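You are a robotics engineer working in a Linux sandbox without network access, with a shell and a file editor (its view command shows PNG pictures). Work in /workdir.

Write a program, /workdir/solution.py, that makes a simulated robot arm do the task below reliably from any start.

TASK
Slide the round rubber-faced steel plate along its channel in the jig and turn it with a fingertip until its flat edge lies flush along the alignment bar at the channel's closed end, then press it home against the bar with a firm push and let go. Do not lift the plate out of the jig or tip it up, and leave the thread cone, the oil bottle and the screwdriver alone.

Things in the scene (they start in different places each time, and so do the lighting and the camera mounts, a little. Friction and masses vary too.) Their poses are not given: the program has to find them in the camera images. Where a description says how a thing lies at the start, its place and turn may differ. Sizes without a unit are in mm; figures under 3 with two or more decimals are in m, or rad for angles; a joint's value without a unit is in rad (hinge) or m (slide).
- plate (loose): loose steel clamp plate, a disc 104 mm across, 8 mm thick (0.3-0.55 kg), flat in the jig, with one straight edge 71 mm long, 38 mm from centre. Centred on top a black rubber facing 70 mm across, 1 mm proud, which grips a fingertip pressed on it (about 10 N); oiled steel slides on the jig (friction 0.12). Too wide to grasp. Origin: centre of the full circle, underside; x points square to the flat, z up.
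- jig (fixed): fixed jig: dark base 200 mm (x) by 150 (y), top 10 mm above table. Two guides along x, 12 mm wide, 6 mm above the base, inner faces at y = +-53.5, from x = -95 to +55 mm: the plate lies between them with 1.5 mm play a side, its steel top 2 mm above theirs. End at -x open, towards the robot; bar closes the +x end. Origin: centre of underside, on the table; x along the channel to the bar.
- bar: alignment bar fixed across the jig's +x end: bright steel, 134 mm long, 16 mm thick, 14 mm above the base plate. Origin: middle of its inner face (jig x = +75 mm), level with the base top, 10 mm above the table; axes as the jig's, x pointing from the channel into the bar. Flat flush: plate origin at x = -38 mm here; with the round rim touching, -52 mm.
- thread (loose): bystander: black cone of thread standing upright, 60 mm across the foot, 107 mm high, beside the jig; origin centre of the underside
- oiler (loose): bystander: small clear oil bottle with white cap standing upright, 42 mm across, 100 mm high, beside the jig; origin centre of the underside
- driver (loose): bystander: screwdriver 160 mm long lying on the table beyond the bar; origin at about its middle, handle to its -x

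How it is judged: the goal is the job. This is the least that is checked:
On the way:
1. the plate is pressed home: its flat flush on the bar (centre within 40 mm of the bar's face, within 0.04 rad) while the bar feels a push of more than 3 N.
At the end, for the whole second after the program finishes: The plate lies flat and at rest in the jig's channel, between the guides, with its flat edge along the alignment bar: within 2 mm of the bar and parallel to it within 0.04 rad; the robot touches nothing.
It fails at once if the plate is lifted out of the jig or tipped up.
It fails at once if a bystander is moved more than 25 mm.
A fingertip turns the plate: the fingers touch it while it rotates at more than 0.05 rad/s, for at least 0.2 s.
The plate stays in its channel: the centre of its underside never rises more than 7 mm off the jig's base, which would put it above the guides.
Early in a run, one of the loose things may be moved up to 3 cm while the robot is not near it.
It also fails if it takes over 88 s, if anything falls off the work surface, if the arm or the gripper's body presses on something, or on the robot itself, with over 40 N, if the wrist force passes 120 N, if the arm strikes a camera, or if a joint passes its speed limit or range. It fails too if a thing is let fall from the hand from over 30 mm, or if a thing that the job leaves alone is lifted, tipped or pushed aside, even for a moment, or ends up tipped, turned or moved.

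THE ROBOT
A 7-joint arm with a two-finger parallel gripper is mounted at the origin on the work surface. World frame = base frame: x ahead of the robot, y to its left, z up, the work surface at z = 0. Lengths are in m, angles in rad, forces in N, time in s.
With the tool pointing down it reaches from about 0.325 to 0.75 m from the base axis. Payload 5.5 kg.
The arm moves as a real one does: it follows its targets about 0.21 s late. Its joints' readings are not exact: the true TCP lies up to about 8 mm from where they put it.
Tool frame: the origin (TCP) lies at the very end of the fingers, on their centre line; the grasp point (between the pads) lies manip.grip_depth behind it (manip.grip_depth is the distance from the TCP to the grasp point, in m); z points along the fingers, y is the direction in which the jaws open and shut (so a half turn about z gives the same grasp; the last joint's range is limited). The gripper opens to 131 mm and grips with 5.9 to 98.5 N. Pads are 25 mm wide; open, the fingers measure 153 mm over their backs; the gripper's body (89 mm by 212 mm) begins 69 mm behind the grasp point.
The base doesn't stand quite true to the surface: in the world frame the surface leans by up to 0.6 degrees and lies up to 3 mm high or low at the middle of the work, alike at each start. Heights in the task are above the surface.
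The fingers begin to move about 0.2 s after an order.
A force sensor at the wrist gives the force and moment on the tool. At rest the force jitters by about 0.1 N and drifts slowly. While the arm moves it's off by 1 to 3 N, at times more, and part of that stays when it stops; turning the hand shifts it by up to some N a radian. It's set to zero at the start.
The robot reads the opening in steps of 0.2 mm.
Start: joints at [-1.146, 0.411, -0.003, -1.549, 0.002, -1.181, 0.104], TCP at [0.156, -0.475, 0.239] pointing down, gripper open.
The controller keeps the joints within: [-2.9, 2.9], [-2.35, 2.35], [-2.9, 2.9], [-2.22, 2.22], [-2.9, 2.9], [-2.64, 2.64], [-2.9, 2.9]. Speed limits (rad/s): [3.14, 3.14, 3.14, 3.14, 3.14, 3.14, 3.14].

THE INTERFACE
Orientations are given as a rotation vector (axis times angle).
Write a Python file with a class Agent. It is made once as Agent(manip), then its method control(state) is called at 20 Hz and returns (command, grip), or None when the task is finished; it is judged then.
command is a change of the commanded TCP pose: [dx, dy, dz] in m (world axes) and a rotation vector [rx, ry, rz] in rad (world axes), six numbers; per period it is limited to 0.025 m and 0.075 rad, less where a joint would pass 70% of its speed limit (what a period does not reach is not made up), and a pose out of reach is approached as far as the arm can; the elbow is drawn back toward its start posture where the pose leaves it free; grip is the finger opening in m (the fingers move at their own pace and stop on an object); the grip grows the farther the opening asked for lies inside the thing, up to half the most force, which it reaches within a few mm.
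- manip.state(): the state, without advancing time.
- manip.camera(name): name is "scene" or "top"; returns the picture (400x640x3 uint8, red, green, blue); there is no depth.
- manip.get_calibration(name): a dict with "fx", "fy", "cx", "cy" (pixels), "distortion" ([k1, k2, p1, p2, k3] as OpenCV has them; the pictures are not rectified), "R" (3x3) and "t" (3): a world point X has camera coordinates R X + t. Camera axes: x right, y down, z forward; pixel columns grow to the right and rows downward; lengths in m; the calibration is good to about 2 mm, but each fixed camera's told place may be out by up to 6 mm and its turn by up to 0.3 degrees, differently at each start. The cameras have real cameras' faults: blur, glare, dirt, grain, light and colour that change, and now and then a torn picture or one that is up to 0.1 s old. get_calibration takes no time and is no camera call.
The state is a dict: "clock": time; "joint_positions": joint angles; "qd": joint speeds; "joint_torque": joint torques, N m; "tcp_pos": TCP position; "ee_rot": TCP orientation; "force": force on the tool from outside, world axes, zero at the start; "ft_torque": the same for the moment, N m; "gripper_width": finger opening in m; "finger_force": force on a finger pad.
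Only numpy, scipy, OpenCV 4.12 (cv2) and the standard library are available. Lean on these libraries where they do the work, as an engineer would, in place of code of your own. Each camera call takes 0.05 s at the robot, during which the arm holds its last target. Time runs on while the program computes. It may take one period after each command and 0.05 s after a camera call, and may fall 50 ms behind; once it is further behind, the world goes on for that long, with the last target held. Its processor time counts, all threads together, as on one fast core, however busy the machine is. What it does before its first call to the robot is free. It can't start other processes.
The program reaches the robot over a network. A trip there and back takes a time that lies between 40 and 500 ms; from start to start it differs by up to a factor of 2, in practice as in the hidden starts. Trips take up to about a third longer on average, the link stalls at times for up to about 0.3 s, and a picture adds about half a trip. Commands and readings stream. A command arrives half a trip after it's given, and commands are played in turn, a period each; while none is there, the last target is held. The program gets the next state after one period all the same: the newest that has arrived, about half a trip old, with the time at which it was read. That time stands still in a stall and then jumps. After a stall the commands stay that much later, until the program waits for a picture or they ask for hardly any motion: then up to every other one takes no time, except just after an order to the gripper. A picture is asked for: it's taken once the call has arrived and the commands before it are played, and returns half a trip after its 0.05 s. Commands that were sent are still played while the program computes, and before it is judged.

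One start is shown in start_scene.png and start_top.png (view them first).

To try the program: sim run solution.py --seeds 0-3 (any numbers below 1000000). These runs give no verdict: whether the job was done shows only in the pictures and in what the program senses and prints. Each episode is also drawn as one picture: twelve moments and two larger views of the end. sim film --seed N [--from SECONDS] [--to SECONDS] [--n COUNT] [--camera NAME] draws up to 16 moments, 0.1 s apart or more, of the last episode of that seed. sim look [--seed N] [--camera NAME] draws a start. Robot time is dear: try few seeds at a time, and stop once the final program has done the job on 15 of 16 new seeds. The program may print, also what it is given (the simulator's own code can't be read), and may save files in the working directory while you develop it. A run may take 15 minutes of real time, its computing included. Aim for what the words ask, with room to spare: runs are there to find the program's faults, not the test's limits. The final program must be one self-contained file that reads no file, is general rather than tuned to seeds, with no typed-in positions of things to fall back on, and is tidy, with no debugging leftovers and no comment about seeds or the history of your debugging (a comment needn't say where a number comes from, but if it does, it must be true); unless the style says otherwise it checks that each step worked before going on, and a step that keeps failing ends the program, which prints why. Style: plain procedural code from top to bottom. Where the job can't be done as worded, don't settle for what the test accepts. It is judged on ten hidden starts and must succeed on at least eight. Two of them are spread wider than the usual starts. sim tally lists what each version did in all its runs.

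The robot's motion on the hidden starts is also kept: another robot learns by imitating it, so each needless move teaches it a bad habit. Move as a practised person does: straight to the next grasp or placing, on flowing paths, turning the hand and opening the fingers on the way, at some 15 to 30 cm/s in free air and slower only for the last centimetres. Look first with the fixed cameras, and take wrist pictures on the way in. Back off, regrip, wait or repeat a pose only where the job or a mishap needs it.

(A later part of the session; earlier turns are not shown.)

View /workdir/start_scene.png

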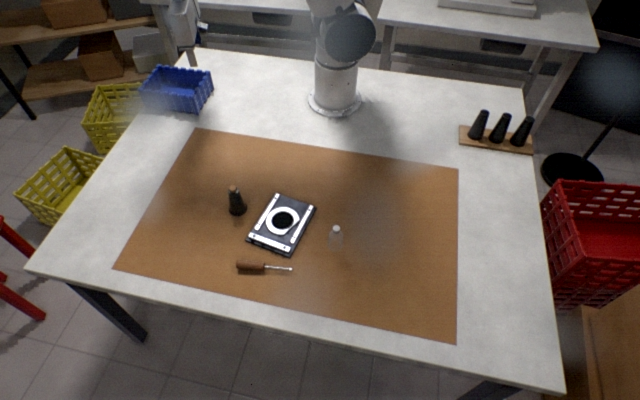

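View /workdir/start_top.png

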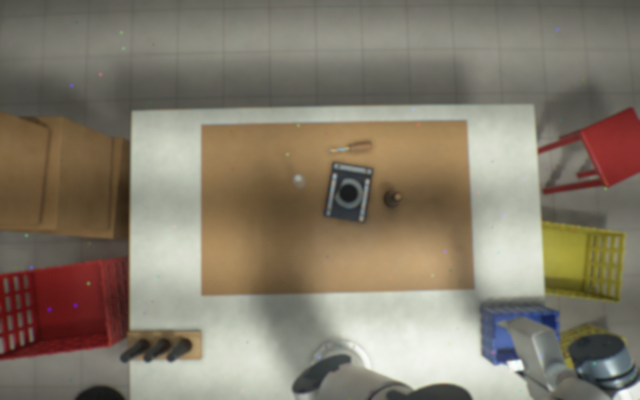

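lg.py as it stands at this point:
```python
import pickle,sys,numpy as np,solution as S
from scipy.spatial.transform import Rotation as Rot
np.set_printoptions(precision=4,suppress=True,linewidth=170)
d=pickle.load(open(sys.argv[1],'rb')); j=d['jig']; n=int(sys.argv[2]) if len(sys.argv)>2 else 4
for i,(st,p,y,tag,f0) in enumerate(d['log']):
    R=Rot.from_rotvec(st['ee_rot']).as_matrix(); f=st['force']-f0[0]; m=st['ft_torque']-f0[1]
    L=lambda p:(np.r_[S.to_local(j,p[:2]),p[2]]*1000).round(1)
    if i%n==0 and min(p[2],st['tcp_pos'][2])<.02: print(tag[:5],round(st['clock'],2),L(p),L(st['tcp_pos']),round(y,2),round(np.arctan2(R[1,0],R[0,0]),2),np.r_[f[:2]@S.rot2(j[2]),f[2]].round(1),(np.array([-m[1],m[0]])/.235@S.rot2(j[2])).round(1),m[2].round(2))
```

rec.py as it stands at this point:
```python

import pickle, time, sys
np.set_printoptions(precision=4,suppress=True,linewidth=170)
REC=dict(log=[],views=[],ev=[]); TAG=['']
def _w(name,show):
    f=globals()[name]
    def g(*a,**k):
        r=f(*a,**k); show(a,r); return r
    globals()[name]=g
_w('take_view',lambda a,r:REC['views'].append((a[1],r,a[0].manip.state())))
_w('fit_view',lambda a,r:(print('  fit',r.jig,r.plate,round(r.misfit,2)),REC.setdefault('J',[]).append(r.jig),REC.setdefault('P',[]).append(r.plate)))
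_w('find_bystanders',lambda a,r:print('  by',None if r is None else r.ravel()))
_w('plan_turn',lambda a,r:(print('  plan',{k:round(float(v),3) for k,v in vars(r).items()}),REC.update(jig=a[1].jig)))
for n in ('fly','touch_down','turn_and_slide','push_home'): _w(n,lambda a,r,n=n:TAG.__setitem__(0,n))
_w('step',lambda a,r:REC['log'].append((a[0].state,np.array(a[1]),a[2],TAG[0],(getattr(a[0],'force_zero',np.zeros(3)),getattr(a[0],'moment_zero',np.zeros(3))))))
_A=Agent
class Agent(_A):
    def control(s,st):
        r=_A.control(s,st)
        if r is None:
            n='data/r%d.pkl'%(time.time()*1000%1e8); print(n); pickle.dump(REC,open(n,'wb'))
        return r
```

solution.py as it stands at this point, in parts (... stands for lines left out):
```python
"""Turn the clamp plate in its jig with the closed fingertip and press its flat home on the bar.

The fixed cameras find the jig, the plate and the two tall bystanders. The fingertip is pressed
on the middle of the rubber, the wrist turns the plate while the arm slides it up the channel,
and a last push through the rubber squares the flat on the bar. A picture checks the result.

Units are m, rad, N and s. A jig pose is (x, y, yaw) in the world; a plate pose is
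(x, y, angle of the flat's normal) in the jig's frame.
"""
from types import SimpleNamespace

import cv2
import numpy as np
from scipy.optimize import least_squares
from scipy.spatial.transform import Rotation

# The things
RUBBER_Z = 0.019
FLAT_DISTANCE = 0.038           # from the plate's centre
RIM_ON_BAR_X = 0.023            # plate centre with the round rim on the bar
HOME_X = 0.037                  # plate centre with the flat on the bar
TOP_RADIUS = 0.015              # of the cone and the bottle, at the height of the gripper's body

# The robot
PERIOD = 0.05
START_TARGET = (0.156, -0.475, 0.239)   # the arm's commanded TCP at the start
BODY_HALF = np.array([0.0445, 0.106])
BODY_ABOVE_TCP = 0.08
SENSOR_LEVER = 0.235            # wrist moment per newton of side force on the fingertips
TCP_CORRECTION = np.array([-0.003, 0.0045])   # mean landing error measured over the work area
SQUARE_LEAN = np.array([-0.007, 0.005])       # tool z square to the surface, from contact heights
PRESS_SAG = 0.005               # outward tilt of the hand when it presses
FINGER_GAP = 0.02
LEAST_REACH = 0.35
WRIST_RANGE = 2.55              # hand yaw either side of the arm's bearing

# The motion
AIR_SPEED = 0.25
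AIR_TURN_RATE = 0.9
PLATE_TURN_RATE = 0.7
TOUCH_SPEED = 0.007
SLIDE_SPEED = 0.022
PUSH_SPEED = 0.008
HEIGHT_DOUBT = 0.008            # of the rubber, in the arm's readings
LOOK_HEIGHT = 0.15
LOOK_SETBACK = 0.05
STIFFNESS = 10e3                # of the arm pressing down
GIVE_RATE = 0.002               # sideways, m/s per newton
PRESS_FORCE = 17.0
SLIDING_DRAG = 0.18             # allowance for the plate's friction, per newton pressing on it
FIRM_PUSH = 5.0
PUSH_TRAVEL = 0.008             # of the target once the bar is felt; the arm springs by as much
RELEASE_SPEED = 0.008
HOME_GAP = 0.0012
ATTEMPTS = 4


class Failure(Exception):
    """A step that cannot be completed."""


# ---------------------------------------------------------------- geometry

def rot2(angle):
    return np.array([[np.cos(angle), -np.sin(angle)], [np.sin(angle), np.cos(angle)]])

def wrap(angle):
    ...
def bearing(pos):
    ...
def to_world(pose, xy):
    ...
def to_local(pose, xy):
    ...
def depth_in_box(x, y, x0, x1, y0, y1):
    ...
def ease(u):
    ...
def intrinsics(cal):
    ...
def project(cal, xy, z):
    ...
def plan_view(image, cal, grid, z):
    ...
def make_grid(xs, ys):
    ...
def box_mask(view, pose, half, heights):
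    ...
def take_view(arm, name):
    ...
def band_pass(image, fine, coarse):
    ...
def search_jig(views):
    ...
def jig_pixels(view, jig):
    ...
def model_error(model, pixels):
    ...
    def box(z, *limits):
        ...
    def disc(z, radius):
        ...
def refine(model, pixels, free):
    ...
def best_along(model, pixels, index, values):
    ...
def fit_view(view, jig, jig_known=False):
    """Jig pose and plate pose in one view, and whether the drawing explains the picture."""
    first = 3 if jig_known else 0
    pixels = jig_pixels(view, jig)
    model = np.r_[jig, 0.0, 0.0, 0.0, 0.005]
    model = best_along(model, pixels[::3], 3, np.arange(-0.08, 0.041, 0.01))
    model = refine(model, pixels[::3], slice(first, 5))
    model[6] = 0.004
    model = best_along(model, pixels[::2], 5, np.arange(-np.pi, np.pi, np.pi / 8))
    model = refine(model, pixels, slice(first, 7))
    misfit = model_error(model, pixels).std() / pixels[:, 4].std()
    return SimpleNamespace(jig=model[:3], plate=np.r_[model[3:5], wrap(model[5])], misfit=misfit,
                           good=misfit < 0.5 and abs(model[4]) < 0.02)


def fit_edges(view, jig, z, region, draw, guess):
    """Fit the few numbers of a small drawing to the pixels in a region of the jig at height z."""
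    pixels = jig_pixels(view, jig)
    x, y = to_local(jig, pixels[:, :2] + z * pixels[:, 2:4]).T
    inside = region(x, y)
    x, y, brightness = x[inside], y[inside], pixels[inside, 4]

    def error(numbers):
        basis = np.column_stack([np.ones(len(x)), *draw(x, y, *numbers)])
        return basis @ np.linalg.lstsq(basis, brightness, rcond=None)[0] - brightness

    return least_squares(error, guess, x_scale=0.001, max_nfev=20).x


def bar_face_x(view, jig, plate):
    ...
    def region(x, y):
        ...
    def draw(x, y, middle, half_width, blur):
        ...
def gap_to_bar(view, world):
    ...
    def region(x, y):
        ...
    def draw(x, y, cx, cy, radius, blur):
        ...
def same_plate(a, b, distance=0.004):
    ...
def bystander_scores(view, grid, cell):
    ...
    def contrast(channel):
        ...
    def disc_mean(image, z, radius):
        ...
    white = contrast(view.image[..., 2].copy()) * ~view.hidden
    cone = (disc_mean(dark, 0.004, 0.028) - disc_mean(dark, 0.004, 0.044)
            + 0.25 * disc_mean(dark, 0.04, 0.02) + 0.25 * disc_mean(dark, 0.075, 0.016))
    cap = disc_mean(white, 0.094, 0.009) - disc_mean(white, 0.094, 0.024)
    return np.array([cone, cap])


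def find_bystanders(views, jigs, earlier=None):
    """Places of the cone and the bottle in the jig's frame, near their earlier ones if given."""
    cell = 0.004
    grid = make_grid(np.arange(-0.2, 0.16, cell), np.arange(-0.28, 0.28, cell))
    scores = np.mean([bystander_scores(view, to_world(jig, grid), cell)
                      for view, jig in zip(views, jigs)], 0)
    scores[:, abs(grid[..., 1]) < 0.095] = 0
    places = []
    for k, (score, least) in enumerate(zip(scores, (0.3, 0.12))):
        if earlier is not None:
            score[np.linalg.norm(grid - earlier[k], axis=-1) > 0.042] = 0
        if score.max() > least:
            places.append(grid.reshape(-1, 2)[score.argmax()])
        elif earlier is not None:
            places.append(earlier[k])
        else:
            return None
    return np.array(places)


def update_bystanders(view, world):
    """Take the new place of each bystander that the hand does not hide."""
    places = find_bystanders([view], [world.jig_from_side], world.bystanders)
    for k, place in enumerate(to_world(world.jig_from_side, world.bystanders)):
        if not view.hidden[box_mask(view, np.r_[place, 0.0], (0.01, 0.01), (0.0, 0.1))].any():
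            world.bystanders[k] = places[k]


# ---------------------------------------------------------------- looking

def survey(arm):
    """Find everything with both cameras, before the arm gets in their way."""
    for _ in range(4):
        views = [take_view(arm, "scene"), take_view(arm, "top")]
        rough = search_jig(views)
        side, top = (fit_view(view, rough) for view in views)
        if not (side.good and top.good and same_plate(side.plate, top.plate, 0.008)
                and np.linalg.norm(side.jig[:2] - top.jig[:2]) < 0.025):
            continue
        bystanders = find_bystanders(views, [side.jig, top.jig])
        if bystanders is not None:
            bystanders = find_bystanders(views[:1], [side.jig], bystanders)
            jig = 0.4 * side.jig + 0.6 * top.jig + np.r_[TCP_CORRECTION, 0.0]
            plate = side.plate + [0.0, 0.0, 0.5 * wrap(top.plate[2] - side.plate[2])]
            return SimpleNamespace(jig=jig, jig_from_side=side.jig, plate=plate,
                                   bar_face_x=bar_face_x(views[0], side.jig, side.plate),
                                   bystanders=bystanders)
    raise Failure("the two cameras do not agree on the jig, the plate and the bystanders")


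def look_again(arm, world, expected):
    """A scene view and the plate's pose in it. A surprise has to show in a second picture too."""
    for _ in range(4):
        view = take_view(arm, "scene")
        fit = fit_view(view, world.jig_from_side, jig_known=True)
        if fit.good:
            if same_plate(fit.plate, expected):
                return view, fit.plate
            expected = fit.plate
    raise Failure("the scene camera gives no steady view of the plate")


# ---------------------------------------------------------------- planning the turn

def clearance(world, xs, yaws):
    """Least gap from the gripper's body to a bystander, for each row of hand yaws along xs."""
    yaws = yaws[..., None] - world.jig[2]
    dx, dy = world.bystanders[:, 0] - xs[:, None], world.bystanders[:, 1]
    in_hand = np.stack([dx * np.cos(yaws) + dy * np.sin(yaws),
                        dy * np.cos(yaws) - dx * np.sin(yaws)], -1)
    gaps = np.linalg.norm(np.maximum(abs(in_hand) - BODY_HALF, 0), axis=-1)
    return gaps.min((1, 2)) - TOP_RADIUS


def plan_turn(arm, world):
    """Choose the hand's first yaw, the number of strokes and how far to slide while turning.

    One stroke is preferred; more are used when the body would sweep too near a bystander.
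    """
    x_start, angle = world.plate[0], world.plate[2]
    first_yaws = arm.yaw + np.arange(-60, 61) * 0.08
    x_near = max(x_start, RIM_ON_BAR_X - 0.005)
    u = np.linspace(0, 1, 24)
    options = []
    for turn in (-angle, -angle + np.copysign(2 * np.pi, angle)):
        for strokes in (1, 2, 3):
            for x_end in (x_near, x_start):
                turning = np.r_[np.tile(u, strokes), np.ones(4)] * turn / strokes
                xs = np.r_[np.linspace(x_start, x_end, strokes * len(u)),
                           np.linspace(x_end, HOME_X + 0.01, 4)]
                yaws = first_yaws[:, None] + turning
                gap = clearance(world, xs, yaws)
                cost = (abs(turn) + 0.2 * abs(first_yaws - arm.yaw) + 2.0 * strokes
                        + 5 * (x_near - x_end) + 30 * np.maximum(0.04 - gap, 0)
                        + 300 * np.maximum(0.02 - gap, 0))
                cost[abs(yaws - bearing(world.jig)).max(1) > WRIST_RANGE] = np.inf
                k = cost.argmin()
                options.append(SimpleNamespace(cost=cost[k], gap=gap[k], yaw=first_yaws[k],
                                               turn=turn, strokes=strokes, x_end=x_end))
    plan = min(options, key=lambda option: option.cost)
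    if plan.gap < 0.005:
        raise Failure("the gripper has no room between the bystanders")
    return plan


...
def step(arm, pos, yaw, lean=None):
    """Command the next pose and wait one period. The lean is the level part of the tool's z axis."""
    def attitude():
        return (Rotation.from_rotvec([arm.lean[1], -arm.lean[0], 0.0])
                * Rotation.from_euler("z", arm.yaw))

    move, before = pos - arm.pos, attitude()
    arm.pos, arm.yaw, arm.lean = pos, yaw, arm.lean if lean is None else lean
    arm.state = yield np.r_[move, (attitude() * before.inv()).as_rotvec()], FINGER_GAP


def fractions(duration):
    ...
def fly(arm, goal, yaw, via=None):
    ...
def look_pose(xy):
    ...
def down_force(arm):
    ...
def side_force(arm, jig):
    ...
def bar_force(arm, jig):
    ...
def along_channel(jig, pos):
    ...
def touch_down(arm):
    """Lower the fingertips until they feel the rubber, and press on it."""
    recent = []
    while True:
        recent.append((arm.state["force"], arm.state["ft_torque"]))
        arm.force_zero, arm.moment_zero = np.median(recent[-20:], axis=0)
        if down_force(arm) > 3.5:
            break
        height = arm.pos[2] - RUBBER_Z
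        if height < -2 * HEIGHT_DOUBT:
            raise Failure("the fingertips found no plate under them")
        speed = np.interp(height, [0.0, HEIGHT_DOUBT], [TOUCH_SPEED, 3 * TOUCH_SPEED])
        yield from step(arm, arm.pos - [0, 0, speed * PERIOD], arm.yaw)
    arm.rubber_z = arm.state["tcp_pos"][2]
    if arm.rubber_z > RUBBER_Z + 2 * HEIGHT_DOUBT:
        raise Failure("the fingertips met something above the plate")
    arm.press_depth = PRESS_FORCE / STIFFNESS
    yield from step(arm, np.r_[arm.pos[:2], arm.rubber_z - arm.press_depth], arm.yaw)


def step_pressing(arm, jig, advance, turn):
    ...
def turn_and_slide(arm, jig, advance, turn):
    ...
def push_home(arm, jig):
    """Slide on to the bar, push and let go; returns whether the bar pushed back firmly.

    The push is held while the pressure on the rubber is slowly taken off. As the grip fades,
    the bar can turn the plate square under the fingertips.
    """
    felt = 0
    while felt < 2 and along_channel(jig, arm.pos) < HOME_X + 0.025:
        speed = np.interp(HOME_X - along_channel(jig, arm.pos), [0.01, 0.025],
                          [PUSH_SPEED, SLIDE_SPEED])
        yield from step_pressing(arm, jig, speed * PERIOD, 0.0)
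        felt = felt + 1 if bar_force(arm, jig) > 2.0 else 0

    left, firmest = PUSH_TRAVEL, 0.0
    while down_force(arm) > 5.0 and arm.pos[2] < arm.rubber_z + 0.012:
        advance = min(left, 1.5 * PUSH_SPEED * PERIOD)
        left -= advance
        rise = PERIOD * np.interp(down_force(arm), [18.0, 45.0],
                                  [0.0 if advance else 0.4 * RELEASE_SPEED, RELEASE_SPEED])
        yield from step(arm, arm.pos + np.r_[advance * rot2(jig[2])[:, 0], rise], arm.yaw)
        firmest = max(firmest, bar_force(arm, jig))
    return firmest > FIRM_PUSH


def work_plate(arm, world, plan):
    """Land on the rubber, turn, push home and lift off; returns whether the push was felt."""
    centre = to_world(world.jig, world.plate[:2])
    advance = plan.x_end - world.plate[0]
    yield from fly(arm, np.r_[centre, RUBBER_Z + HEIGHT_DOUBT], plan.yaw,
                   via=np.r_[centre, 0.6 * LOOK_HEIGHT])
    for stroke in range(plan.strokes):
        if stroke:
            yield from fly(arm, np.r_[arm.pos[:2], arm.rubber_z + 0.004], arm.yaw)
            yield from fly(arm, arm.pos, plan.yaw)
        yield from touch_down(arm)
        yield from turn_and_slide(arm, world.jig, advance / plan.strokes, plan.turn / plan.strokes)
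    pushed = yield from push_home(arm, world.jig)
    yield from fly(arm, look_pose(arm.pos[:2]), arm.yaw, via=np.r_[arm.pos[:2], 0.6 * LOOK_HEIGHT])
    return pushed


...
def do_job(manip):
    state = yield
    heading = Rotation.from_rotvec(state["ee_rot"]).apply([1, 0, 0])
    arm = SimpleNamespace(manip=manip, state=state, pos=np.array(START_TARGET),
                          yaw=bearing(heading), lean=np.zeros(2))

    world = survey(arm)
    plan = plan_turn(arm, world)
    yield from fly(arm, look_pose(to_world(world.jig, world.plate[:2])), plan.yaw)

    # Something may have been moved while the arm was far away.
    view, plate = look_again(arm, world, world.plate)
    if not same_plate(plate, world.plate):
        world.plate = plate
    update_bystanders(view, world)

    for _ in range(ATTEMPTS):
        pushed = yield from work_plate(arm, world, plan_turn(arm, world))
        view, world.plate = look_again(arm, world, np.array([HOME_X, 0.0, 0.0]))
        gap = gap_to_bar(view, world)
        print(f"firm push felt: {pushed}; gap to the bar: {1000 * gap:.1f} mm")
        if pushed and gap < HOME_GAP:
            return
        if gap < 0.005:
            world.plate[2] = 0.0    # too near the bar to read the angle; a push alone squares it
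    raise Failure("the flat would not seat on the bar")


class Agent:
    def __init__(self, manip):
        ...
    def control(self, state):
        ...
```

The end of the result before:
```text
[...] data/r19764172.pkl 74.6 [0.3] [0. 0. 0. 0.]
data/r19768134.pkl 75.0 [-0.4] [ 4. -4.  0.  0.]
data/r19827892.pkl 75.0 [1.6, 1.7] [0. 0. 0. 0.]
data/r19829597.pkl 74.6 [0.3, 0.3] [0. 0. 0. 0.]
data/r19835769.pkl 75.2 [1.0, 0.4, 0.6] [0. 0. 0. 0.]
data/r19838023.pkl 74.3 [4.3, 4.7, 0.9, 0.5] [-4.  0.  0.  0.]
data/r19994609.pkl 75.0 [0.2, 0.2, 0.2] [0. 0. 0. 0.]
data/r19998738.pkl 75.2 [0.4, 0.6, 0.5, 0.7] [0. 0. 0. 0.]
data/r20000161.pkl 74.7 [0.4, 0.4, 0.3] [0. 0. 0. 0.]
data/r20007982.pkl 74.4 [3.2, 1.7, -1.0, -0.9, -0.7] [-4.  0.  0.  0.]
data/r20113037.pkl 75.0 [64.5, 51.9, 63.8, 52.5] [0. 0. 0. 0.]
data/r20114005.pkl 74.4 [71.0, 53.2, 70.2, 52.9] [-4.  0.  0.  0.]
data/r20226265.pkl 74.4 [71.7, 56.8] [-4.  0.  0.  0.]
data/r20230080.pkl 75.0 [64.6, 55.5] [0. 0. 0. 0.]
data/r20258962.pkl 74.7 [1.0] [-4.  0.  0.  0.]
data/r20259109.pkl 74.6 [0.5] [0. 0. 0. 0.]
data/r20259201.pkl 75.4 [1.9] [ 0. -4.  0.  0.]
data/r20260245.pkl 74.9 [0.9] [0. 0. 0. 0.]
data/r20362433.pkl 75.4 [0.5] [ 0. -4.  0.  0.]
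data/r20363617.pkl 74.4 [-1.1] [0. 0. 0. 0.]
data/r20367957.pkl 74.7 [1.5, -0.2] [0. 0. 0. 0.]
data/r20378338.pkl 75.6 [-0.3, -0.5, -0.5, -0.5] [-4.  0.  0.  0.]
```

```bash
cd /workdir; python3 - <<'E'
s=open('solution.py').read()
def between(a,b,new):
    global s
    i=s.index(a); j=s.index(b,i); s=s[:i]+new+s[j:]
between('"""Turn the clamp','from types','''"""Turn the clamp plate in its jig by fingertip and press its flat home on the bar.

The fixed cameras find the jig, the plate and the two tall bystanders. The fingertips, a little
apart, press on the middle of the rubber; the wrist turns the plate while the arm slides it up
the channel; a last push through the rubber squares the flat on the bar. A picture checks it.

Units are m, rad, N and s. A jig pose is (x, y, yaw) in the world; a plate pose is
(x, y, angle of the flat's normal) in the jig's frame. The motion routines are generators that
yield one command per control period.
"""
''')
between('# The things','class Failure','''# The things
RUBBER_Z = 0.019
FLAT_DISTANCE = 0.038           # from the plate's centre
RIM_ON_BAR_X = 0.023            # plate centre with the round rim on the bar
HOME_X = 0.037                  # plate centre with the flat on the bar
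TOP_RADIUS = 0.015              # of the cone and the bottle, at the height of the gripper's body

# The robot
PERIOD = 0.05
START_TARGET = (0.156, -0.475, 0.239)           # the commanded TCP at the start
TCP_CORRECTION = np.array([-0.003, 0.0045])     # cancels the mean measured landing error
SQUARE_LEAN = np.array([-0.007, 0.005])         # lean that is square to the measured surface
BODY_HALF = np.array([0.0445, 0.106])
BODY_ABOVE_TCP = 0.08
LEAST_REACH = 0.35
WRIST_RANGE = 2.55              # hand yaw either side of the arm's bearing
SENSOR_LEVER = 0.235            # wrist moment per newton of side force on the fingertips
STIFFNESS = 10e3                # of the arm pressing down
PRESS_SAG = 0.005               # outward tilt of the hand when it presses

# Moving in the air
AIR_SPEED = 0.25
AIR_TURN_RATE = 0.9
LOOK_HEIGHT = 0.15
LOOK_SETBACK = 0.05
HEIGHT_DOUBT = 0.008            # of the rubber, in the arm's readings
TOUCH_SPEED = 0.007

# Working the plate
FINGER_GAP = 0.02               # gives the fingertips leverage to turn the plate
PRESS_FORCE = 17.0
PLATE_TURN_RATE = 0.7
SLIDE_SPEED = 0.03
GIVE_RATE = 0.002               # m/s per newton of load from a guide or the bar
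SLIDING_DRAG = 0.18             # allowance for the plate's friction, per newton pressing on it
PUSH_SPEED = 0.008
PUSH_TRAVEL = 0.008             # of the target once the bar is felt; the arm springs by as much
RELEASE_SPEED = 0.008
FIRM_PUSH = 5.0
HOME_GAP = 0.001                # the largest gap to the bar, as seen, that counts as home
ATTEMPTS = 4


''')
between('    misfit = model_error(model','def fit_edges','''    misfit = model_error(model, pixels).std() / pixels[:, 4].std()
    # This near home the bar hides the flat, and the angle can only be small.
    angle = 0.0 if model[3] > HOME_X - 0.005 else wrap(model[5])
    return SimpleNamespace(jig=model[:3], plate=np.r_[model[3:5], angle], misfit=misfit,
                           good=misfit < 0.6 and abs(model[4]) < 0.02)


''')
between('def find_bystanders','# ---------------------------------------------------------------- planning','''def find_bystanders(views, jigs, earlier=None):
    """Places, in the jig's frame, of the tall bystanders seen beside it, by name.

    Given earlier places, each is sought only as far from its own as it may have been moved.
    """
    cell = 0.004
    grid = make_grid(np.arange(-0.24, 0.18, cell), np.arange(-0.28, 0.28, cell))
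    scores = np.mean([bystander_scores(view, to_world(jig, grid), cell)
                      for view, jig in zip(views, jigs)], 0)
    scores[:, abs(grid[..., 1]) < 0.095] = 0
    places = {}
    for name, score, least in zip(("cone", "bottle"), scores, (0.25, 0.12)):
        if earlier and name in earlier:
            score[np.linalg.norm(grid - earlier[name], axis=-1) > 0.042] = 0
        if score.max() > least:
            places[name] = grid.reshape(-1, 2)[score.argmax()]
    return places


def update_bystanders(view, world):
    """Take from a scene view the place of each bystander that the hand does not hide."""
    places = find_bystanders([view], [world.jig_from_side], world.bystanders)
    for name in places.keys() & world.bystanders.keys():
        foot = np.r_[to_world(world.jig_from_side, world.bystanders[name]), 0.0]
        if not view.hidden[box_mask(view, foot, (0.01, 0.01), (0.0, 0.1))].any():
            world.bystanders[name] = places[name]


# ---------------------------------------------------------------- looking

def survey(arm):
    """Find everything with both cameras, before the arm gets in their way."""
    for tries_left in (2, 1, 0):
        views = [take_view(arm, "scene"), take_view(arm, "top")]
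        rough = search_jig(views)
        side, top = (fit_view(view, rough) for view in views)
        if not (side.good and np.linalg.norm(side.jig[:2] - top.jig[:2]) < 0.025):
            continue
        agreed = top.good and same_plate(side.plate, top.plate, 0.008)
        bystanders = find_bystanders(views, [side.jig, top.jig])
        if tries_left and not (agreed and len(bystanders) == 2):
            continue
        # The top camera is the better guide to the jig's place, the sharper scene camera to the rest.
        world = SimpleNamespace(jig=0.4 * side.jig + 0.6 * top.jig + np.r_[TCP_CORRECTION, 0.0],
                                jig_from_side=side.jig, plate=side.plate.copy(),
                                bar_face_x=bar_face_x(views[0], side.jig, side.plate),
                                bystanders=bystanders)
        if agreed:
            world.plate[2] += 0.5 * wrap(top.plate[2] - side.plate[2])
        update_bystanders(views[0], world)
        return world
    raise Failure("the two cameras do not agree on where the jig is")


def look_again(arm, world, expected):
    """A scene view and the plate's pose in it. A surprise has to show in a second picture too."""
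    for _ in range(5):
        view = take_view(arm, "scene")
        fit = fit_view(view, world.jig_from_side, jig_known=True)
        if fit.good:
            if same_plate(fit.plate, expected):
                return view, fit.plate
            expected = fit.plate
    raise Failure("the scene camera gives no steady view of the plate")


''')
s=s.replace("""    dx, dy = world.bystanders[:, 0] - xs[:, None], world.bystanders[:, 1]
""","""    places = np.reshape(list(world.bystanders.values()), (-1, 2))
    dx, dy = places[:, 0] - xs[:, None], places[:, 1]
""").replace("gaps.min((1, 2)) -","gaps.min((1, 2), initial=1.0) -").replace("in (1, 2, 3):","in (1, 2, 3, 4):")
s=s.replace("""        if down_force(arm) > 3.5:
            break
""","""        if arm.state["tcp_pos"][2] < RUBBER_Z + 1.5 * HEIGHT_DOUBT:
            if down_force(arm) > 3.5:
                break
        elif down_force(arm) > PRESS_FORCE:
            raise Failure("the fingertips met something above the plate")
""").replace("""    if arm.rubber_z > RUBBER_Z + 2 * HEIGHT_DOUBT:
        raise Failure("the fingertips met something above the plate")
""","")
s=s.replace("[0.01, 0.025],","[0.012, 0.035],")
s=s.replace("advance = min(left, 1.5 * PUSH_SPEED * PERIOD)","advance = min(left, 1.5 * PUSH_SPEED * PERIOD) if firmest < 4 * FIRM_PUSH else 0.0")
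s=s.replace("""            yield from fly(arm, np.r_[arm.pos[:2], arm.rubber_z + 0.004], arm.yaw)
            yield from fly(arm, arm.pos, plan.yaw)""","""            yield from fly(arm, np.r_[arm.pos[:2], arm.rubber_z + 0.012], arm.yaw)
            yield from fly(arm, np.r_[arm.pos[:2], arm.rubber_z + 0.005], plan.yaw)""")
between("    for _ in range(ATTEMPTS)",'    raise Failure("the flat would','''    earlier_gap = np.inf
    for _ in range(ATTEMPTS):
        pushed = yield from work_plate(arm, world, plan_turn(arm, world))
        view, world.plate = look_again(arm, world, np.array([HOME_X, 0.0, 0.0]))
        gap = gap_to_bar(view, world)
        print(f"firm push felt: {pushed}; gap to the bar: {1000 * gap:.1f} mm")
        # A small gap that a further firm push does not change is the camera's error.
        unmoved = gap < 2 * HOME_GAP and abs(gap - earlier_gap) < 0.3 * HOME_GAP
        if pushed and (gap < HOME_GAP or unmoved):
            return
        earlier_gap = gap
''')
s=s.replace('''    """Command the next pose and wait one period. The lean is the level part of the tool's z axis."""''','''    """Command the next pose and wait one period. The lean is the x and y of the tool's z axis."""''')
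s=s.replace("# The top camera is the better guide to the jig's place, the sharper scene camera to the rest.","# The top camera counts for more in the jig's place, the sharper scene camera in the rest.")
open('solution.py','w').write(s)
s=open('rec.py').read()
s=s.replace("None if r is None else r.ravel()","r")
open('rec.py','w').write(s)
E
cat > look.py <<'E'

def do_job(manip):
    state = yield
    arm = SimpleNamespace(manip=manip, state=state, pos=np.array(START_TARGET), yaw=-1.253, lean=np.zeros(2))
    world = survey(arm); plan_turn(arm,world); print('  bar',round(world.bar_face_x,4))
E
cat solution.py rec.py look.py > x.py; sim run x.py --seeds 20-39 > out.txt; grep -E 'seed.*ran|fit|plan|stopp|rror|bar' out.txt | cut -c1-130
cat > v7.py <<'E'
import pickle,sys,numpy as np,cv2,solution as S
from types import SimpleNamespace as N
T=[]
for f in sys.argv[1:]:
    d=pickle.load(open(f,'rb')); V={n:v for n,v,_ in d['views'][:2]}
    w=S.survey(N(manip=N(camera=lambda n:V[n].image,get_calibration=lambda n:V[n].cal),pos=np.array(S.START_TARGET),yaw=-1.253))
    v=V['scene']; j=w.jig_from_side; u,r=S.project(v.cal,j[None,:2],.03)[0].astype(int)
    im=cv2.resize(v.image[r-50:r+50,u-80:u+80],None,fx=2.5,fy=2.5,interpolation=cv2.INTER_CUBIC)
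    P=lambda xy,z:tuple(((S.project(v.cal,S.to_world(j,xy)[None],z)[0]-[u-80,r-50]+.5)*2.5).astype(int))
    for p in w.bystanders.values(): cv2.line(im,P(p,0),P(p,.1),(0,255,0),1)
    cv2.line(im,P(w.plate[:2],.019),P(S.to_world(w.plate,[.038,0]),.019),(255,0,0),2); T.append(im)
cv2.imwrite('o.png',np.vstack([np.hstack(T[i:i+4]) for i in range(0,len(T),4)])[...,::-1])
E
python3 v7.py $(grep -o 'data/r.*pkl' out.txt)
```

View /workdir/o.png

```text
seed 20: ran (2.13 s, 0.23 s of it while the program computed)
      fit [0.4602 0.0326 0.019 ] [-0.0162 -0.001  -1.16  ] 0.23
      fit [0.4564 0.0304 0.0258] [-0.0162 -0.0016 -1.148 ] 0.22
      plan {'cost': 3.25, 'gap': 0.041, 'yaw': -1.733, 'turn': 1.154, 'strokes': 1.0, 'x_end': 0.018}
      bar 0.0753
seed 21: ran (2.02 s, 0.23 s of it while the program computed)
      fit [ 0.4707 -0.0208 -0.4065] [-0.0071  0.0006  1.5737] 0.22
      fit [ 0.4756 -0.0156 -0.4139] [-0.0067  0.0015  1.5846] 0.22
      plan {'cost': 3.643, 'gap': 0.051, 'yaw': -0.933, 'turn': -1.579, 'strokes': 1.0, 'x_end': 0.018}
      bar 0.075
seed 22: ran (1.96 s, 0.25 s of it while the program computed)
      fit [ 0.5519 -0.057   0.1523] [-0.0157  0.0007 -1.7948] 0.26
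      fit [ 0.5536 -0.0641  0.1481] [-0.0136  0.0019 -1.8014] 0.27
      plan {'cost': 3.798, 'gap': 0.046, 'yaw': -1.253, 'turn': 1.798, 'strokes': 1.0, 'x_end': 0.018}
      bar 0.0752
seed 23: ran (2.0 s, 0.23 s of it while the program computed)
      fit [ 0.6144  0.1374 -0.3873] [-0.0068  0.0004  1.9838] 0.26
      fit [ 0.6155  0.1298 -0.3914] [-0.0057  0.0003  1.96  ] 0.23
      plan {'cost': 4.287, 'gap': 0.036, 'yaw': -0.293, 'turn': -1.972, 'strokes': 1.0, 'x_end': 0.018}
      bar 0.0749
seed 24: ran (2.13 s, 0.22 s of it while the program computed)
      fit [ 0.5209 -0.1377  0.0086] [-0.0097  0.0004  1.4778] 0.21
      fit [ 0.5145 -0.1302  0.0065] [-0.0095 -0.0006  1.5363] 0.24
      plan {'cost': 3.507, 'gap': 0.05, 'yaw': -1.253, 'turn': -1.507, 'strokes': 1.0, 'x_end': 0.018}
      bar 0.0751
seed 25: ran (2.1 s, 0.24 s of it while the program computed)
      fit [ 0.55   -0.1677 -0.1316] [-0.0356 -0.0008 -1.9929] 0.32
      fit [ 0.5436 -0.1674 -0.1297] [-0.0338 -0.0005 -1.9874] 0.23
      plan {'cost': 4.399, 'gap': 0.026, 'yaw': -1.253, 'turn': 1.99, 'strokes': 1.0, 'x_end': 0.018}
      bar 0.0749
seed 26: ran (2.15 s, 0.25 s of it while the program computed)
      fit [ 0.617  -0.1449  0.214 ] [ 0.0023 -0.0002  1.8105] 0.3
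      fit [ 0.6053 -0.1508  0.2024] [0.001  0.0012 1.8652] 0.28
      plan {'cost': 4.429, 'gap': 0.026, 'yaw': -0.453, 'turn': -1.838, 'strokes': 1.0, 'x_end': 0.018}
      bar 0.0753
seed 27: ran (1.94 s, 0.23 s of it while the program computed)
      fit [ 0.5546  0.0058 -0.1747] [0.0062 0.0007 1.8877] 0.25
      fit [ 0.5509 -0.0017 -0.1747] [0.0068 0.0011 1.9013] 0.25
      plan {'cost': 4.26, 'gap': 0.032, 'yaw': -0.613, 'turn': -1.895, 'strokes': 1.0, 'x_end': 0.018}
      bar 0.075
seed 28: ran (2.02 s, 0.22 s of it while the program computed)
      fit [ 0.6237  0.0387 -0.4636] [-0.0335 -0.0011 -1.3239] 0.28
      fit [ 0.6188  0.0369 -0.4616] [-0.0321 -0.0009 -1.3183] 0.24
      plan {'cost': 3.321, 'gap': 0.046, 'yaw': -1.253, 'turn': 1.321, 'strokes': 1.0, 'x_end': 0.018}
      bar 0.0755
seed 29: ran (2.05 s, 0.24 s of it while the program computed)
      fit [ 0.4782  0.0627 -0.2382] [-0.0289 -0.0006  2.625 ] 0.28
      fit [ 0.4706  0.0645 -0.2352] [-0.0292 -0.0004  2.6261] 0.26
      plan {'cost': 5.326, 'gap': 0.027, 'yaw': 0.267, 'turn': -2.626, 'strokes': 1.0, 'x_end': 0.018}
      bar 0.0749
seed 30: ran (1.99 s, 0.25 s of it while the program computed)
      fit [0.64   0.0806 0.0924] [0.0003 0.0003 1.5428] 0.3
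      fit [0.6333 0.0766 0.0942] [-0.001   0.0008  1.5417] 0.23
      plan {'cost': 3.622, 'gap': 0.042, 'yaw': -0.853, 'turn': -1.542, 'strokes': 1.0, 'x_end': 0.018}
      bar 0.0751
seed 31: ran (2.0 s, 0.23 s of it while the program computed)
      fit [ 0.6229 -0.1118 -0.0201] [-0.0054  0.      1.8002] 0.35
      fit [ 0.6317 -0.1072 -0.0324] [-0.0054 -0.0005  1.8308] 0.21
      plan {'cost': 3.912, 'gap': 0.043, 'yaw': -0.773, 'turn': -1.816, 'strokes': 1.0, 'x_end': 0.018}
      bar 0.0747
seed 32: ran (1.95 s, 0.21 s of it while the program computed)
      fit [ 0.518   0.0982 -0.1762] [-0.0044  0.001  -2.4638] 0.21
      fit [ 0.5233  0.1088 -0.1802] [-0.0044  0.0003 -2.429 ] 0.21
      plan {'cost': 4.984, 'gap': 0.022, 'yaw': -1.253, 'turn': 2.446, 'strokes': 1.0, 'x_end': 0.018}
      bar 0.0754
seed 33: ran (1.95 s, 0.2 s of it while the program computed)
      fit [ 0.5099  0.1285 -0.2482] [-0.0089 -0.0003 -2.9897] 0.22
      fit [ 0.5114  0.1278 -0.2479] [-0.0095 -0.0008 -2.9528] 0.2
      plan {'cost': 4.979, 'gap': 0.04, 'yaw': -1.253, 'turn': 2.971, 'strokes': 1.0, 'x_end': 0.018}
      bar 0.075
seed 34: ran (1.92 s, 0.22 s of it while the program computed)
      fit [0.5516 0.073  0.1575] [-0.0132  0.0001 -1.5378] 0.26
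      fit [0.5497 0.0709 0.1504] [-0.0131  0.0003 -1.4897] 0.22
      plan {'cost': 3.514, 'gap': 0.055, 'yaw': -1.253, 'turn': 1.514, 'strokes': 1.0, 'x_end': 0.018}
      bar 0.0754
seed 35: ran (1.9 s, 0.22 s of it while the program computed)
      fit [0.5113 0.0653 0.4471] [-0.0304 -0.0014 -1.5168] 0.35
      fit [0.5109 0.0712 0.4469] [-0.0311 -0.0012 -1.4562] 0.32
      plan {'cost': 3.487, 'gap': 0.044, 'yaw': -1.253, 'turn': 1.487, 'strokes': 1.0, 'x_end': 0.018}
      bar 0.0751
seed 36: ran (2.02 s, 0.25 s of it while the program computed)
      fit [ 0.5298 -0.014  -0.0997] [-0.0054 -0.     -1.6199] 0.31
      fit [ 0.5246 -0.0226 -0.0947] [-0.0023 -0.0003 -1.6614] 0.25
      plan {'cost': 4.336, 'gap': 0.025, 'yaw': -2.453, 'turn': 1.641, 'strokes': 1.0, 'x_end': 0.018}
      bar 0.0748
seed 37: ran (2.01 s, 0.28 s of it while the program computed)
      fit [ 0.5495 -0.0552  0.1978] [-0.0202 -0.      1.3859] 0.24
      fit [ 0.5461 -0.0607  0.2015] [-0.0204 -0.0007  1.4589] 0.22
      plan {'cost': 3.582, 'gap': 0.043, 'yaw': -0.453, 'turn': -1.422, 'strokes': 1.0, 'x_end': 0.018}
      bar 0.0749
seed 38: ran (2.02 s, 0.26 s of it while the program computed)
      fit [ 0.4872 -0.1802  0.138 ] [ 0.0058 -0.0014  3.1165] 0.26
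      fit [ 0.4934 -0.1697  0.1333] [ 0.0077 -0.0007  3.1253] 0.23
      plan {'cost': 5.32, 'gap': 0.035, 'yaw': -1.253, 'turn': 3.162, 'strokes': 1.0, 'x_end': 0.018}
      bar 0.0756
seed 39: ran (2.05 s, 0.24 s of it while the program computed)
      fit [ 0.5525  0.0831 -0.1935] [-0.009   0.0007  2.0071] 0.23
      fit [ 0.544   0.0781 -0.1941] [-0.008   0.0006  1.9915] 0.23
      plan {'cost': 4.175, 'gap': 0.052, 'yaw': -0.373, 'turn': -1.999, 'strokes': 1.0, 'x_end': 0.018}
      bar 0.0754
```

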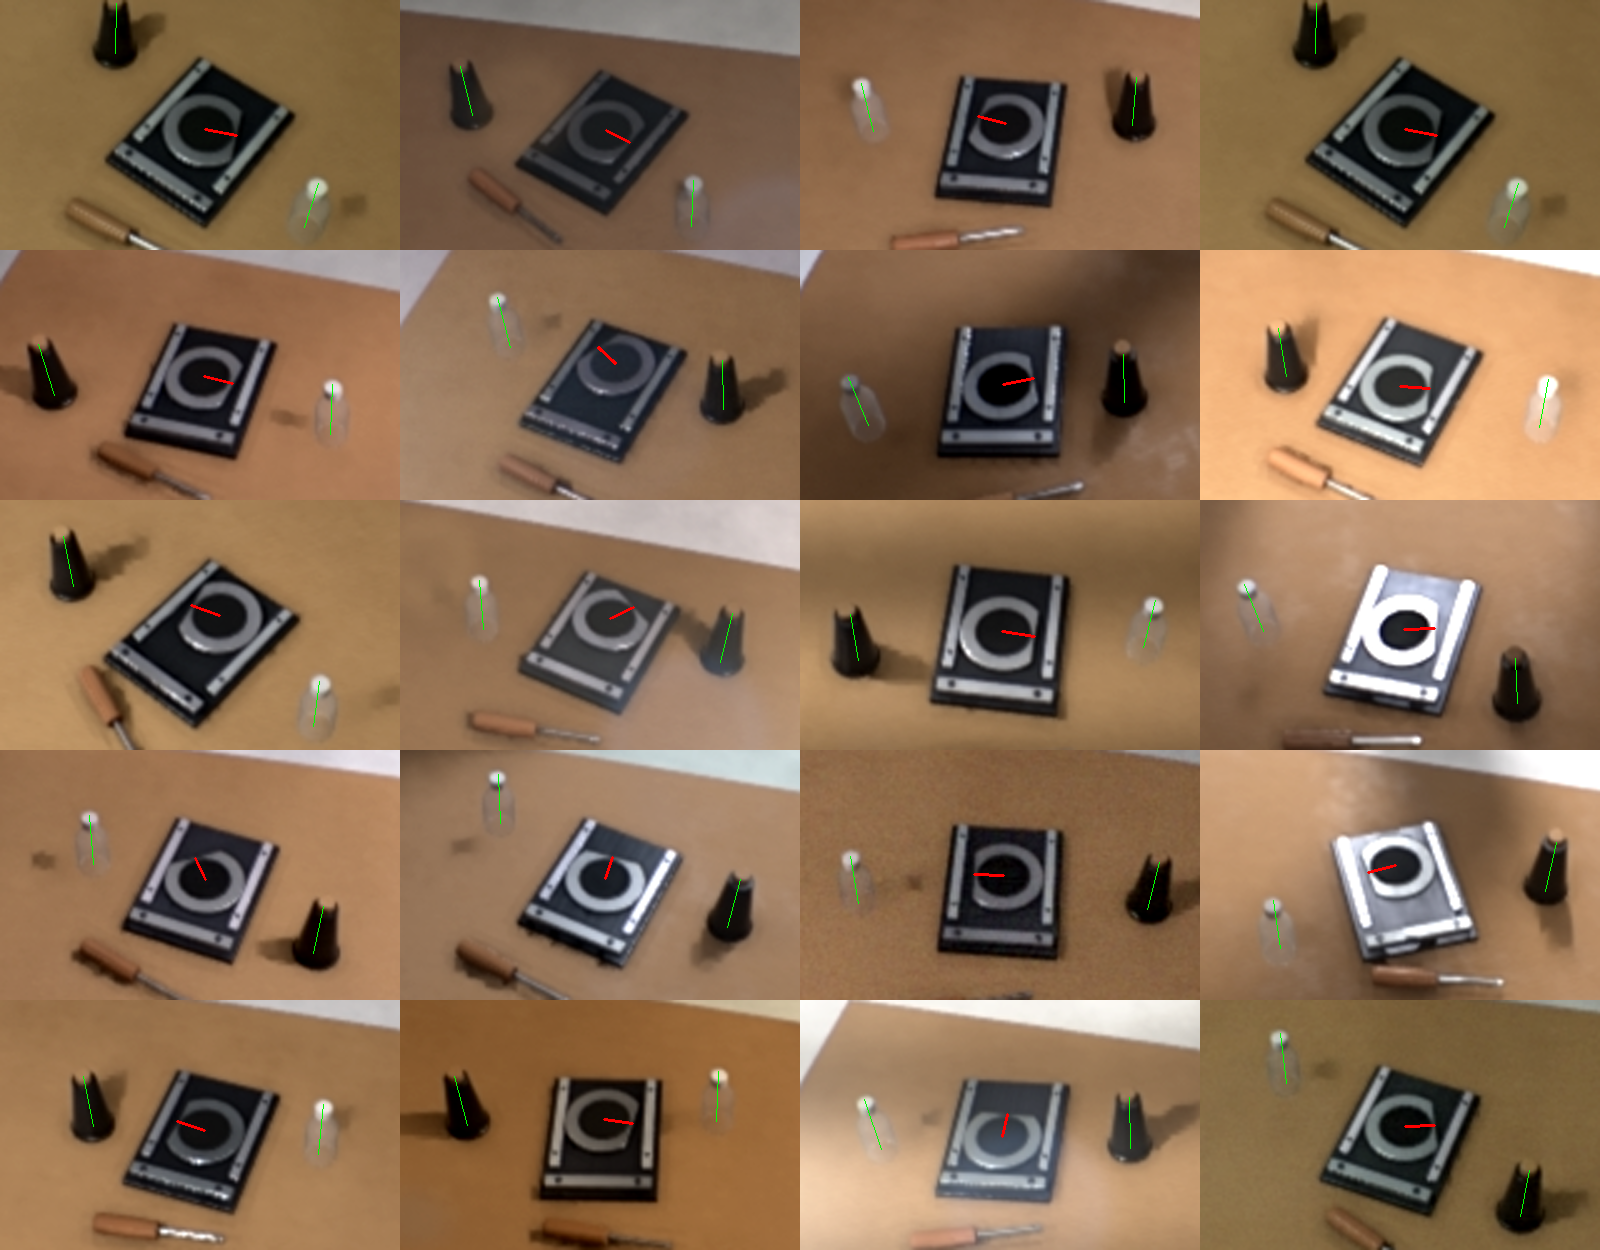

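```bash
cd /workdir; sed -i "s/time.time()\*1000%1e8/time.time()*1e6%1e11/" rec.py; cat > t2.py <<'E'

TOP_RADIUS=0.045
def _stale(a,w): w.plate+=[.025,0,.4]
_w('survey',_stale)
E
cat solution.py rec.py t2.py > x.py; sim run x.py --seeds 38 | tee out.txt | grep -v ' by '; python3 lg.py $(grep -o 'data/r.*pkl' out.txt) 5
sed 's/e=.2\*(1 if.*-1);/e=-.9*np.sign(plan.turn);/' inj.py > inj2.py; cat solution.py rec.py inj2.py > x.py; sim run x.py --seeds 29 | tee out.txt | grep -v ' by '
```

```text
seed 38: ran (27.24 s, 0.35 s of it while the program computed)
  peaks (forces smoothed over 0.04 s; joint_speed as a share of its limit): {'wrist_N': 52.15, 'joint_speed': 0.47}
  printed:
      fit [ 0.4872 -0.1802  0.138 ] [ 0.0058 -0.0014  3.1165] 0.26
      fit [ 0.4934 -0.1697  0.1333] [ 0.0077 -0.0007  3.1253] 0.23
      plan {'cost': 7.408, 'gap': 0.024, 'yaw': -2.133, 'turn': 2.762, 'strokes': 2.0, 'x_end': 0.031}
      fit [ 0.4872 -0.1802  0.138 ] [ 0.0058 -0.0014  3.1145] 0.3
      fit [ 0.4872 -0.1802  0.138 ] [ 0.0058 -0.0014  3.1149] 0.35
      plan {'cost': 7.947, 'gap': 0.023, 'yaw': -0.533, 'turn': -3.115, 'strokes': 2.0, 'x_end': 0.018}
      fit [ 0.4872 -0.1802  0.138 ] [0.0359 0.0008 0.    ] 0.26
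    firm push felt: True; gap to the bar: 1.5 mm
      plan {'cost': 2.048, 'gap': 0.045, 'yaw': -1.851, 'turn': -0.0, 'strokes': 1.0, 'x_end': 0.036}
      fit [ 0.4872 -0.1802  0.138 ] [0.0359 0.0002 0.    ] 0.26
    firm push felt: True; gap to the bar: 1.5 mm
    done: the plate is home
    data/r20612990413.pkl
seed 38 drawn, picture: /workdir/pics/film_56_38.png
1 run
touch 5.42 [ 5.8 -1.4 18.6] [ 3.7 -0.4 21.1] -0.53 -0.53 [-0.2  0.3  0.2] [-0.2  0.1] 0.0
touch 5.67 [ 5.8 -1.4 16.9] [ 5.1 -1.  19. ] -0.53 -0.53 [ 0.1  0.3 -0.1] [0. 0.] -0.02
touch 5.92 [ 5.8 -1.4 15.1] [ 5.5 -1.3 17.2] -0.53 -0.53 [ 0.2 -0.   0. ] [0. 0.] -0.01
turn_ 6.17 [ 6.1 -1.4 14.6] [ 6.1 -1.8 16.3] -0.54 -0.53 [-1.2  0.9 11.3] [-0.8  1.4] 0.01
turn_ 6.41 [ 6.8 -0.4 14.6] [ 6.4 -2.1 16.1] -0.63 -0.54 [-2.9  3.3 23.6] [-2.8  4.1] 0.06
turn_ 6.67 [ 7.4  0.8 14.7] [ 8.2 -1.8 16. ] -0.81 -0.58 [-1.5  2.4 21.8] [-0.8  3.4] 0.15
turn_ 6.92 [ 8.1  1.6 14.7] [10.3 -0.9 16. ] -1.03 -0.71 [-1.4  2.7 20.3] [-0.7  3.1] 0.16
turn_ 7.17 [ 8.8  2.4 14.7] [11.4  0.3 15.9] -1.29 -0.91 [ 0.2  4.6 21.1] [0.1 3.6] 0.17
turn_ 7.42 [ 9.5  3.9 14.7] [12.2  1.7 15.8] -1.54 -1.15 [-0.1  5.3 22.4] [0.3 5.3] 0.2
turn_ 7.67 [10.2  6.  14.7] [13.   3.1 15.7] -1.78 -1.41 [-0.3  5.8 21.5] [0.5 5.5] 0.22
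turn_ 7.92 [10.8  7.4 14.8] [13.5  4.4 15.6] -1.96 -1.65 [ 1.3  3.2 20. ] [0.3 3.1] 0.18
turn_ 8.17 [11.5  7.6 14.7] [13.9  5.3 15.6] -2.07 -1.86 [-0.4 -0.1 17.9] [-0.1  0.6] 0.16
fly 8.42 [11.9  7.6 18.1] [14.4  5.8 15.6] -2.09 -2.01 [-1.2 -0.3 17.6] [-0.3  0.1] 0.14
fly 8.67 [11.9  7.6 27.7] [14.7  5.9 15.6] -2.09 -2.08 [ 0.1  0.2 16.3] [ 0.8 -0. ] 0.13
touch 10.67 [11.9  7.6 18.2] [10.2  6.8 20.7] -0.53 -0.64 [ 0.7 -0.6 -0.2] [-0. -0.] 0.0
touch 10.92 [11.9  7.6 16.5] [10.9  6.6 20.5] -0.53 -0.55 [ 0.8 -0.5  0.3] [0.1 0. ] -0.0
touch 11.17 [11.9  7.6 14.7] [11.3  7.4 20. ] -0.53 -0.53 [0.1 0.1 0.2] [ 0.  -0.1] -0.0
touch 11.42 [11.9  7.6 13. ] [11.5  7.7 16.7] -0.53 -0.53 [-0.  0.  0.] [0. 0.] 0.0
turn_ 11.67 [12.5  7.7 14.5] [12.4  6.8 16.1] -0.57 -0.53 [-1.8  2.3 19.1] [-1.8  2.6] -0.01
turn_ 11.92 [13.1  9.3 14.7] [12.8  6.7 15.9] -0.7 -0.53 [-4.1  5.  31.7] [-4.1  5.3] -0.04
turn_ 12.17 [13.8 10.7 14.8] [14.1  6.8 16. ] -0.89 -0.56 [-2.4  3.1 23.2] [-1.8  3.7] 0.1
turn_ 12.42 [14.5 10.9 14.9] [16.3  7.2 16. ] -1.13 -0.66 [ 0.6  0.8 17.5] [-0.1  0.4] 0.11
turn_ 12.67 [15.2 10.9 14.8] [16.9  8.6 16. ] -1.39 -0.84 [ 0.6 -0.  14.9] [ 0.1 -0.4] 0.11
turn_ 12.92 [15.8 10.9 14.7] [17.4  9.3 15.9] -1.64 -1.07 [-0.2 -1.5 16.2] [ 0.1 -0.3] 0.1
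turn_ 13.17 [16.5 10.9 14.6] [18.1  9.4 15.8] -1.86 -1.32 [ 1.2 -1.1 16.8] [-0.  -0.3] 0.12
turn_ 13.42 [17.2 10.9 14.5] [18.8  9.3 15.7] -2.01 -1.57 [ 0.7 -0.6 16.2] [-0.2 -0.4] 0.11
turn_ 13.66 [17.9 10.7 14.4] [19.3  8.5 15.6] -2.09 -1.79 [-0.8 -2.7 15. ] [-0.6 -2.7] 0.16
push_ 13.92 [20.7  9.3 14.3] [19.7  7.5 15.6] -2.09 -1.97 [-1.8 -4.8 14.5] [-1.  -5.1] 0.19
push_ 14.17 [23.5  7.1 14.2] [20.2  6.9 15.6] -2.09 -2.06 [-1.3 -6.1 13.1] [-1.3 -6.7] 0.21
push_ 14.41 [25.6  5.6 14.2] [20.5  6.6 15.4] -2.09 -2.09 [-4.1 -1.9 24.3] [-3.7 -2. ] 0.11
push_ 14.67 [27.6  6.  14.4] [23.6  5.1 15.2] -2.09 -2.09 [-4.9  3.4 45.9] [-4.3  3.6] -0.01
push_ 14.92 [29.6  7.4 14.6] [25.6  3.2 15.1] -2.09 -2.09 [-6.2  4.8 51.6] [-6.1  4.7] -0.02
push_ 15.17 [31.6  8.8 14.9] [27.8  3.1 15.2] -2.09 -2.09 [-6.3  3.7 45.4] [-6.1  3.3] -0.03
push_ 15.42 [33.6  8.9 15.1] [30.6  3.5 15.3] -2.09 -2.09 [-4.6 -1.3 34.1] [-4.4 -1.2] 0.04
push_ 15.67 [35.6  8.6 15.1] [32.8  4.7 15.4] -2.09 -2.09 [-4.1 -2.2 30.2] [-3.5 -2.2] 0.06
push_ 15.92 [37.6  8.5 15.1] [34.5  5.6 15.4] -2.09 -2.09 [-4.8 -1.  31.2] [-4.2 -0.9] 0.04
push_ 16.17 [39.6  8.5 15.2] [36.4  5.7 15.4] -2.09 -2.09 [-5.2  0.3 33.7] [-4.6  0.4] 0.04
push_ 16.42 [41.6  8.5 15.2] [38.1  5.5 15.3] -2.09 -2.09 [-5.   0.7 36.2] [-4.9  0.7] 0.03
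push_ 16.67 [43.6  8.5 15.1] [39.7  5.3 15.3] -2.09 -2.09 [-5.4  0.6 39.9] [-5.3  0.7] 0.02
push_ 16.92 [45.6  8.5 15.1] [40.6  5.2 15.3] -2.09 -2.09 [-5.8  0.8 43.6] [-6.   0.6] 0.02
push_ 17.05 [47.6  8.5 15.1] [42.   5.2 15.3] -2.09 -2.09 [-5.5  0.6 42.7] [-5.6  0.3] 0.03
push_ 17.42 [49.6  8.5 15.1] [44.9  5.1 15.3] -2.09 -2.09 [-5.4  0.3 42. ] [-5.6  0.1] 0.03
push_ 17.67 [51.6  8.5 15.1] [46.5  5.1 15.3] -2.09 -2.09 [-6.  -0.3 41.5] [-5.6 -0.1] 0.02
push_ 17.92 [53.6  8.5 15.1] [47.9  5.2 15.3] -2.09 -2.09 [-7.2  0.1 41. ] [-7.1 -0.1] 0.03
push_ 18.17 [55.8  8.5 15.4] [48.   5.2 15.3] -2.09 -2.09 [-11.2   0.3  41.6] [-10.8  -0.1] -0.01
push_ 18.42 [58.8  8.5 17.2] [48.2  5.2 15.3] -2.09 -2.09 [-14.7   0.1  41. ] [-14.1  -0.2] -0.11
push_ 18.67 [61.8  8.5 18.8] [48.4  5.2 15.3] -2.09 -2.1 [-18.3   0.4  40.2] [-17.6  -0.4] -0.17
push_ 18.92 [63.2  8.5 20.2] [48.7  5.3 15.4] -2.09 -2.1 [-20.9  -2.1  29.3] [-20.  -3.] -0.2
fly 19.17 [63.2  8.5 22.1] [54.9  7.  15.8] -2.09 -2.09 [-5.1 -2.6  3.2] [-4.3 -1.6] -0.0
fly 19.42 [60.6  9.6 53.1] [58.2  9.2 16.1] -2.09 -2.09 [-7.4  0.2 -0.4] [-6.9  0. ] 0.04
fly 19.67 [ 45.7  16.  102.8] [58.1  9.3 16.1] -2.09 -2.09 [-6.8 -0.5  0.7] [-6.  -0.7] 0.03
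touch 22.19 [35.9  0.8 18.3] [36.2  0.8 21.6] -1.85 -1.85 [ 0.3  0.  -0.2] [-0.  0.] 0.0
touch 22.44 [35.9  0.8 16.5] [36.3  0.9 18.6] -1.85 -1.85 [0.  0.2 0.2] [0.  0.1] -0.0
touch 22.69 [35.9  0.8 14.8] [35.5  0.6 16.8] -1.85 -1.85 [-0.   0.1  0.1] [0. 0.] 0.0
push_ 22.94 [36.3  0.8 14.2] [35.4  0.6 15.9] -1.85 -1.85 [-1.9  2.  13.7] [-1.2  1.9] 0.01
push_ 23.19 [38.3  1.6 14.3] [35.4  0.2 15.7] -1.85 -1.85 [-2.9  3.7 26. ] [-2.5  3.4] 0.02
push_ 23.44 [40.3  2.4 14.5] [35.5  0.2 15.6] -1.85 -1.85 [-5.5  3.2 31.8] [-5.2  3. ] 0.01
push_ 23.69 [42.6  2.8 15.2] [35.5  0.2 15.6] -1.85 -1.85 [-11.5   3.1  36.2] [-11.6   2.9] -0.0
push_ 23.94 [45.6  2.8 16.5] [35.6  0.2 15.6] -1.85 -1.85 [-14.9   0.9  33.5] [-14.5   0.7] -0.01
push_ 24.19 [48.6  2.8 17.3] [35.7  0.2 15.7] -1.85 -1.85 [-17.6  -0.7  26.5] [-17.3  -1.3] -0.06
push_ 24.44 [49.4  2.8 18.1] [36.   0.3 15.8] -1.85 -1.85 [-20.8  -1.4  21.7] [-20.9  -2.1] -0.11
fly 24.68 [49.4  2.8 19.9] [43.   1.2 16.1] -1.85 -1.85 [ 0.8  0.1 -0.3] [0.3 0.1] 0.01
fly 24.94 [46.9  3.9 51.8] [47.4  0.9 17.4] -1.85 -1.85 [ 0.2  0.1 -0.2] [-0.  0.] -0.0
seed 29: ran (20.22 s, 0.28 s of it while the program computed)
  peaks (forces smoothed over 0.04 s; joint_speed as a share of its limit): {'wrist_N': 70.17, 'joint_speed': 0.27}
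  printed:
      fit [ 0.4782  0.0627 -0.2382] [-0.0289 -0.0006  2.625 ] 0.28
      fit [ 0.4706  0.0645 -0.2352] [-0.0292 -0.0004  2.6261] 0.26
      plan {'cost': 5.326, 'gap': 0.027, 'yaw': 0.267, 'turn': -2.626, 'strokes': 1.0, 'x_end': 0.018}
      fit [ 0.4782  0.0627 -0.2382] [-0.0289 -0.0005  2.6249] 0.26
      plan {'cost': 5.022, 'gap': 0.027, 'yaw': 0.267, 'turn': -2.626, 'strokes': 1.0, 'x_end': 0.018}
    INJ 0.9
      fit [ 0.4782  0.0627 -0.2382] [ 0.0228 -0.0004  1.0248] 0.27
      fit [ 0.4782  0.0627 -0.2382] [ 0.0228 -0.0003  1.0234] 0.27
    firm push felt: True; gap to the bar: 14.1 mm
      plan {'cost': 3.039, 'gap': 0.045, 'yaw': -1.379, 'turn': -1.023, 'strokes': 1.0, 'x_end': 0.023}
      fit [ 0.4782  0.0627 -0.2382] [ 0.0372 -0.0013  0.    ] 0.27
    firm push felt: True; gap to the bar: -0.3 mm
    done: the plate is home
    data/r20636091395.pkl
seed 29 drawn, picture: /workdir/pics/film_57_29.png
1 run
```

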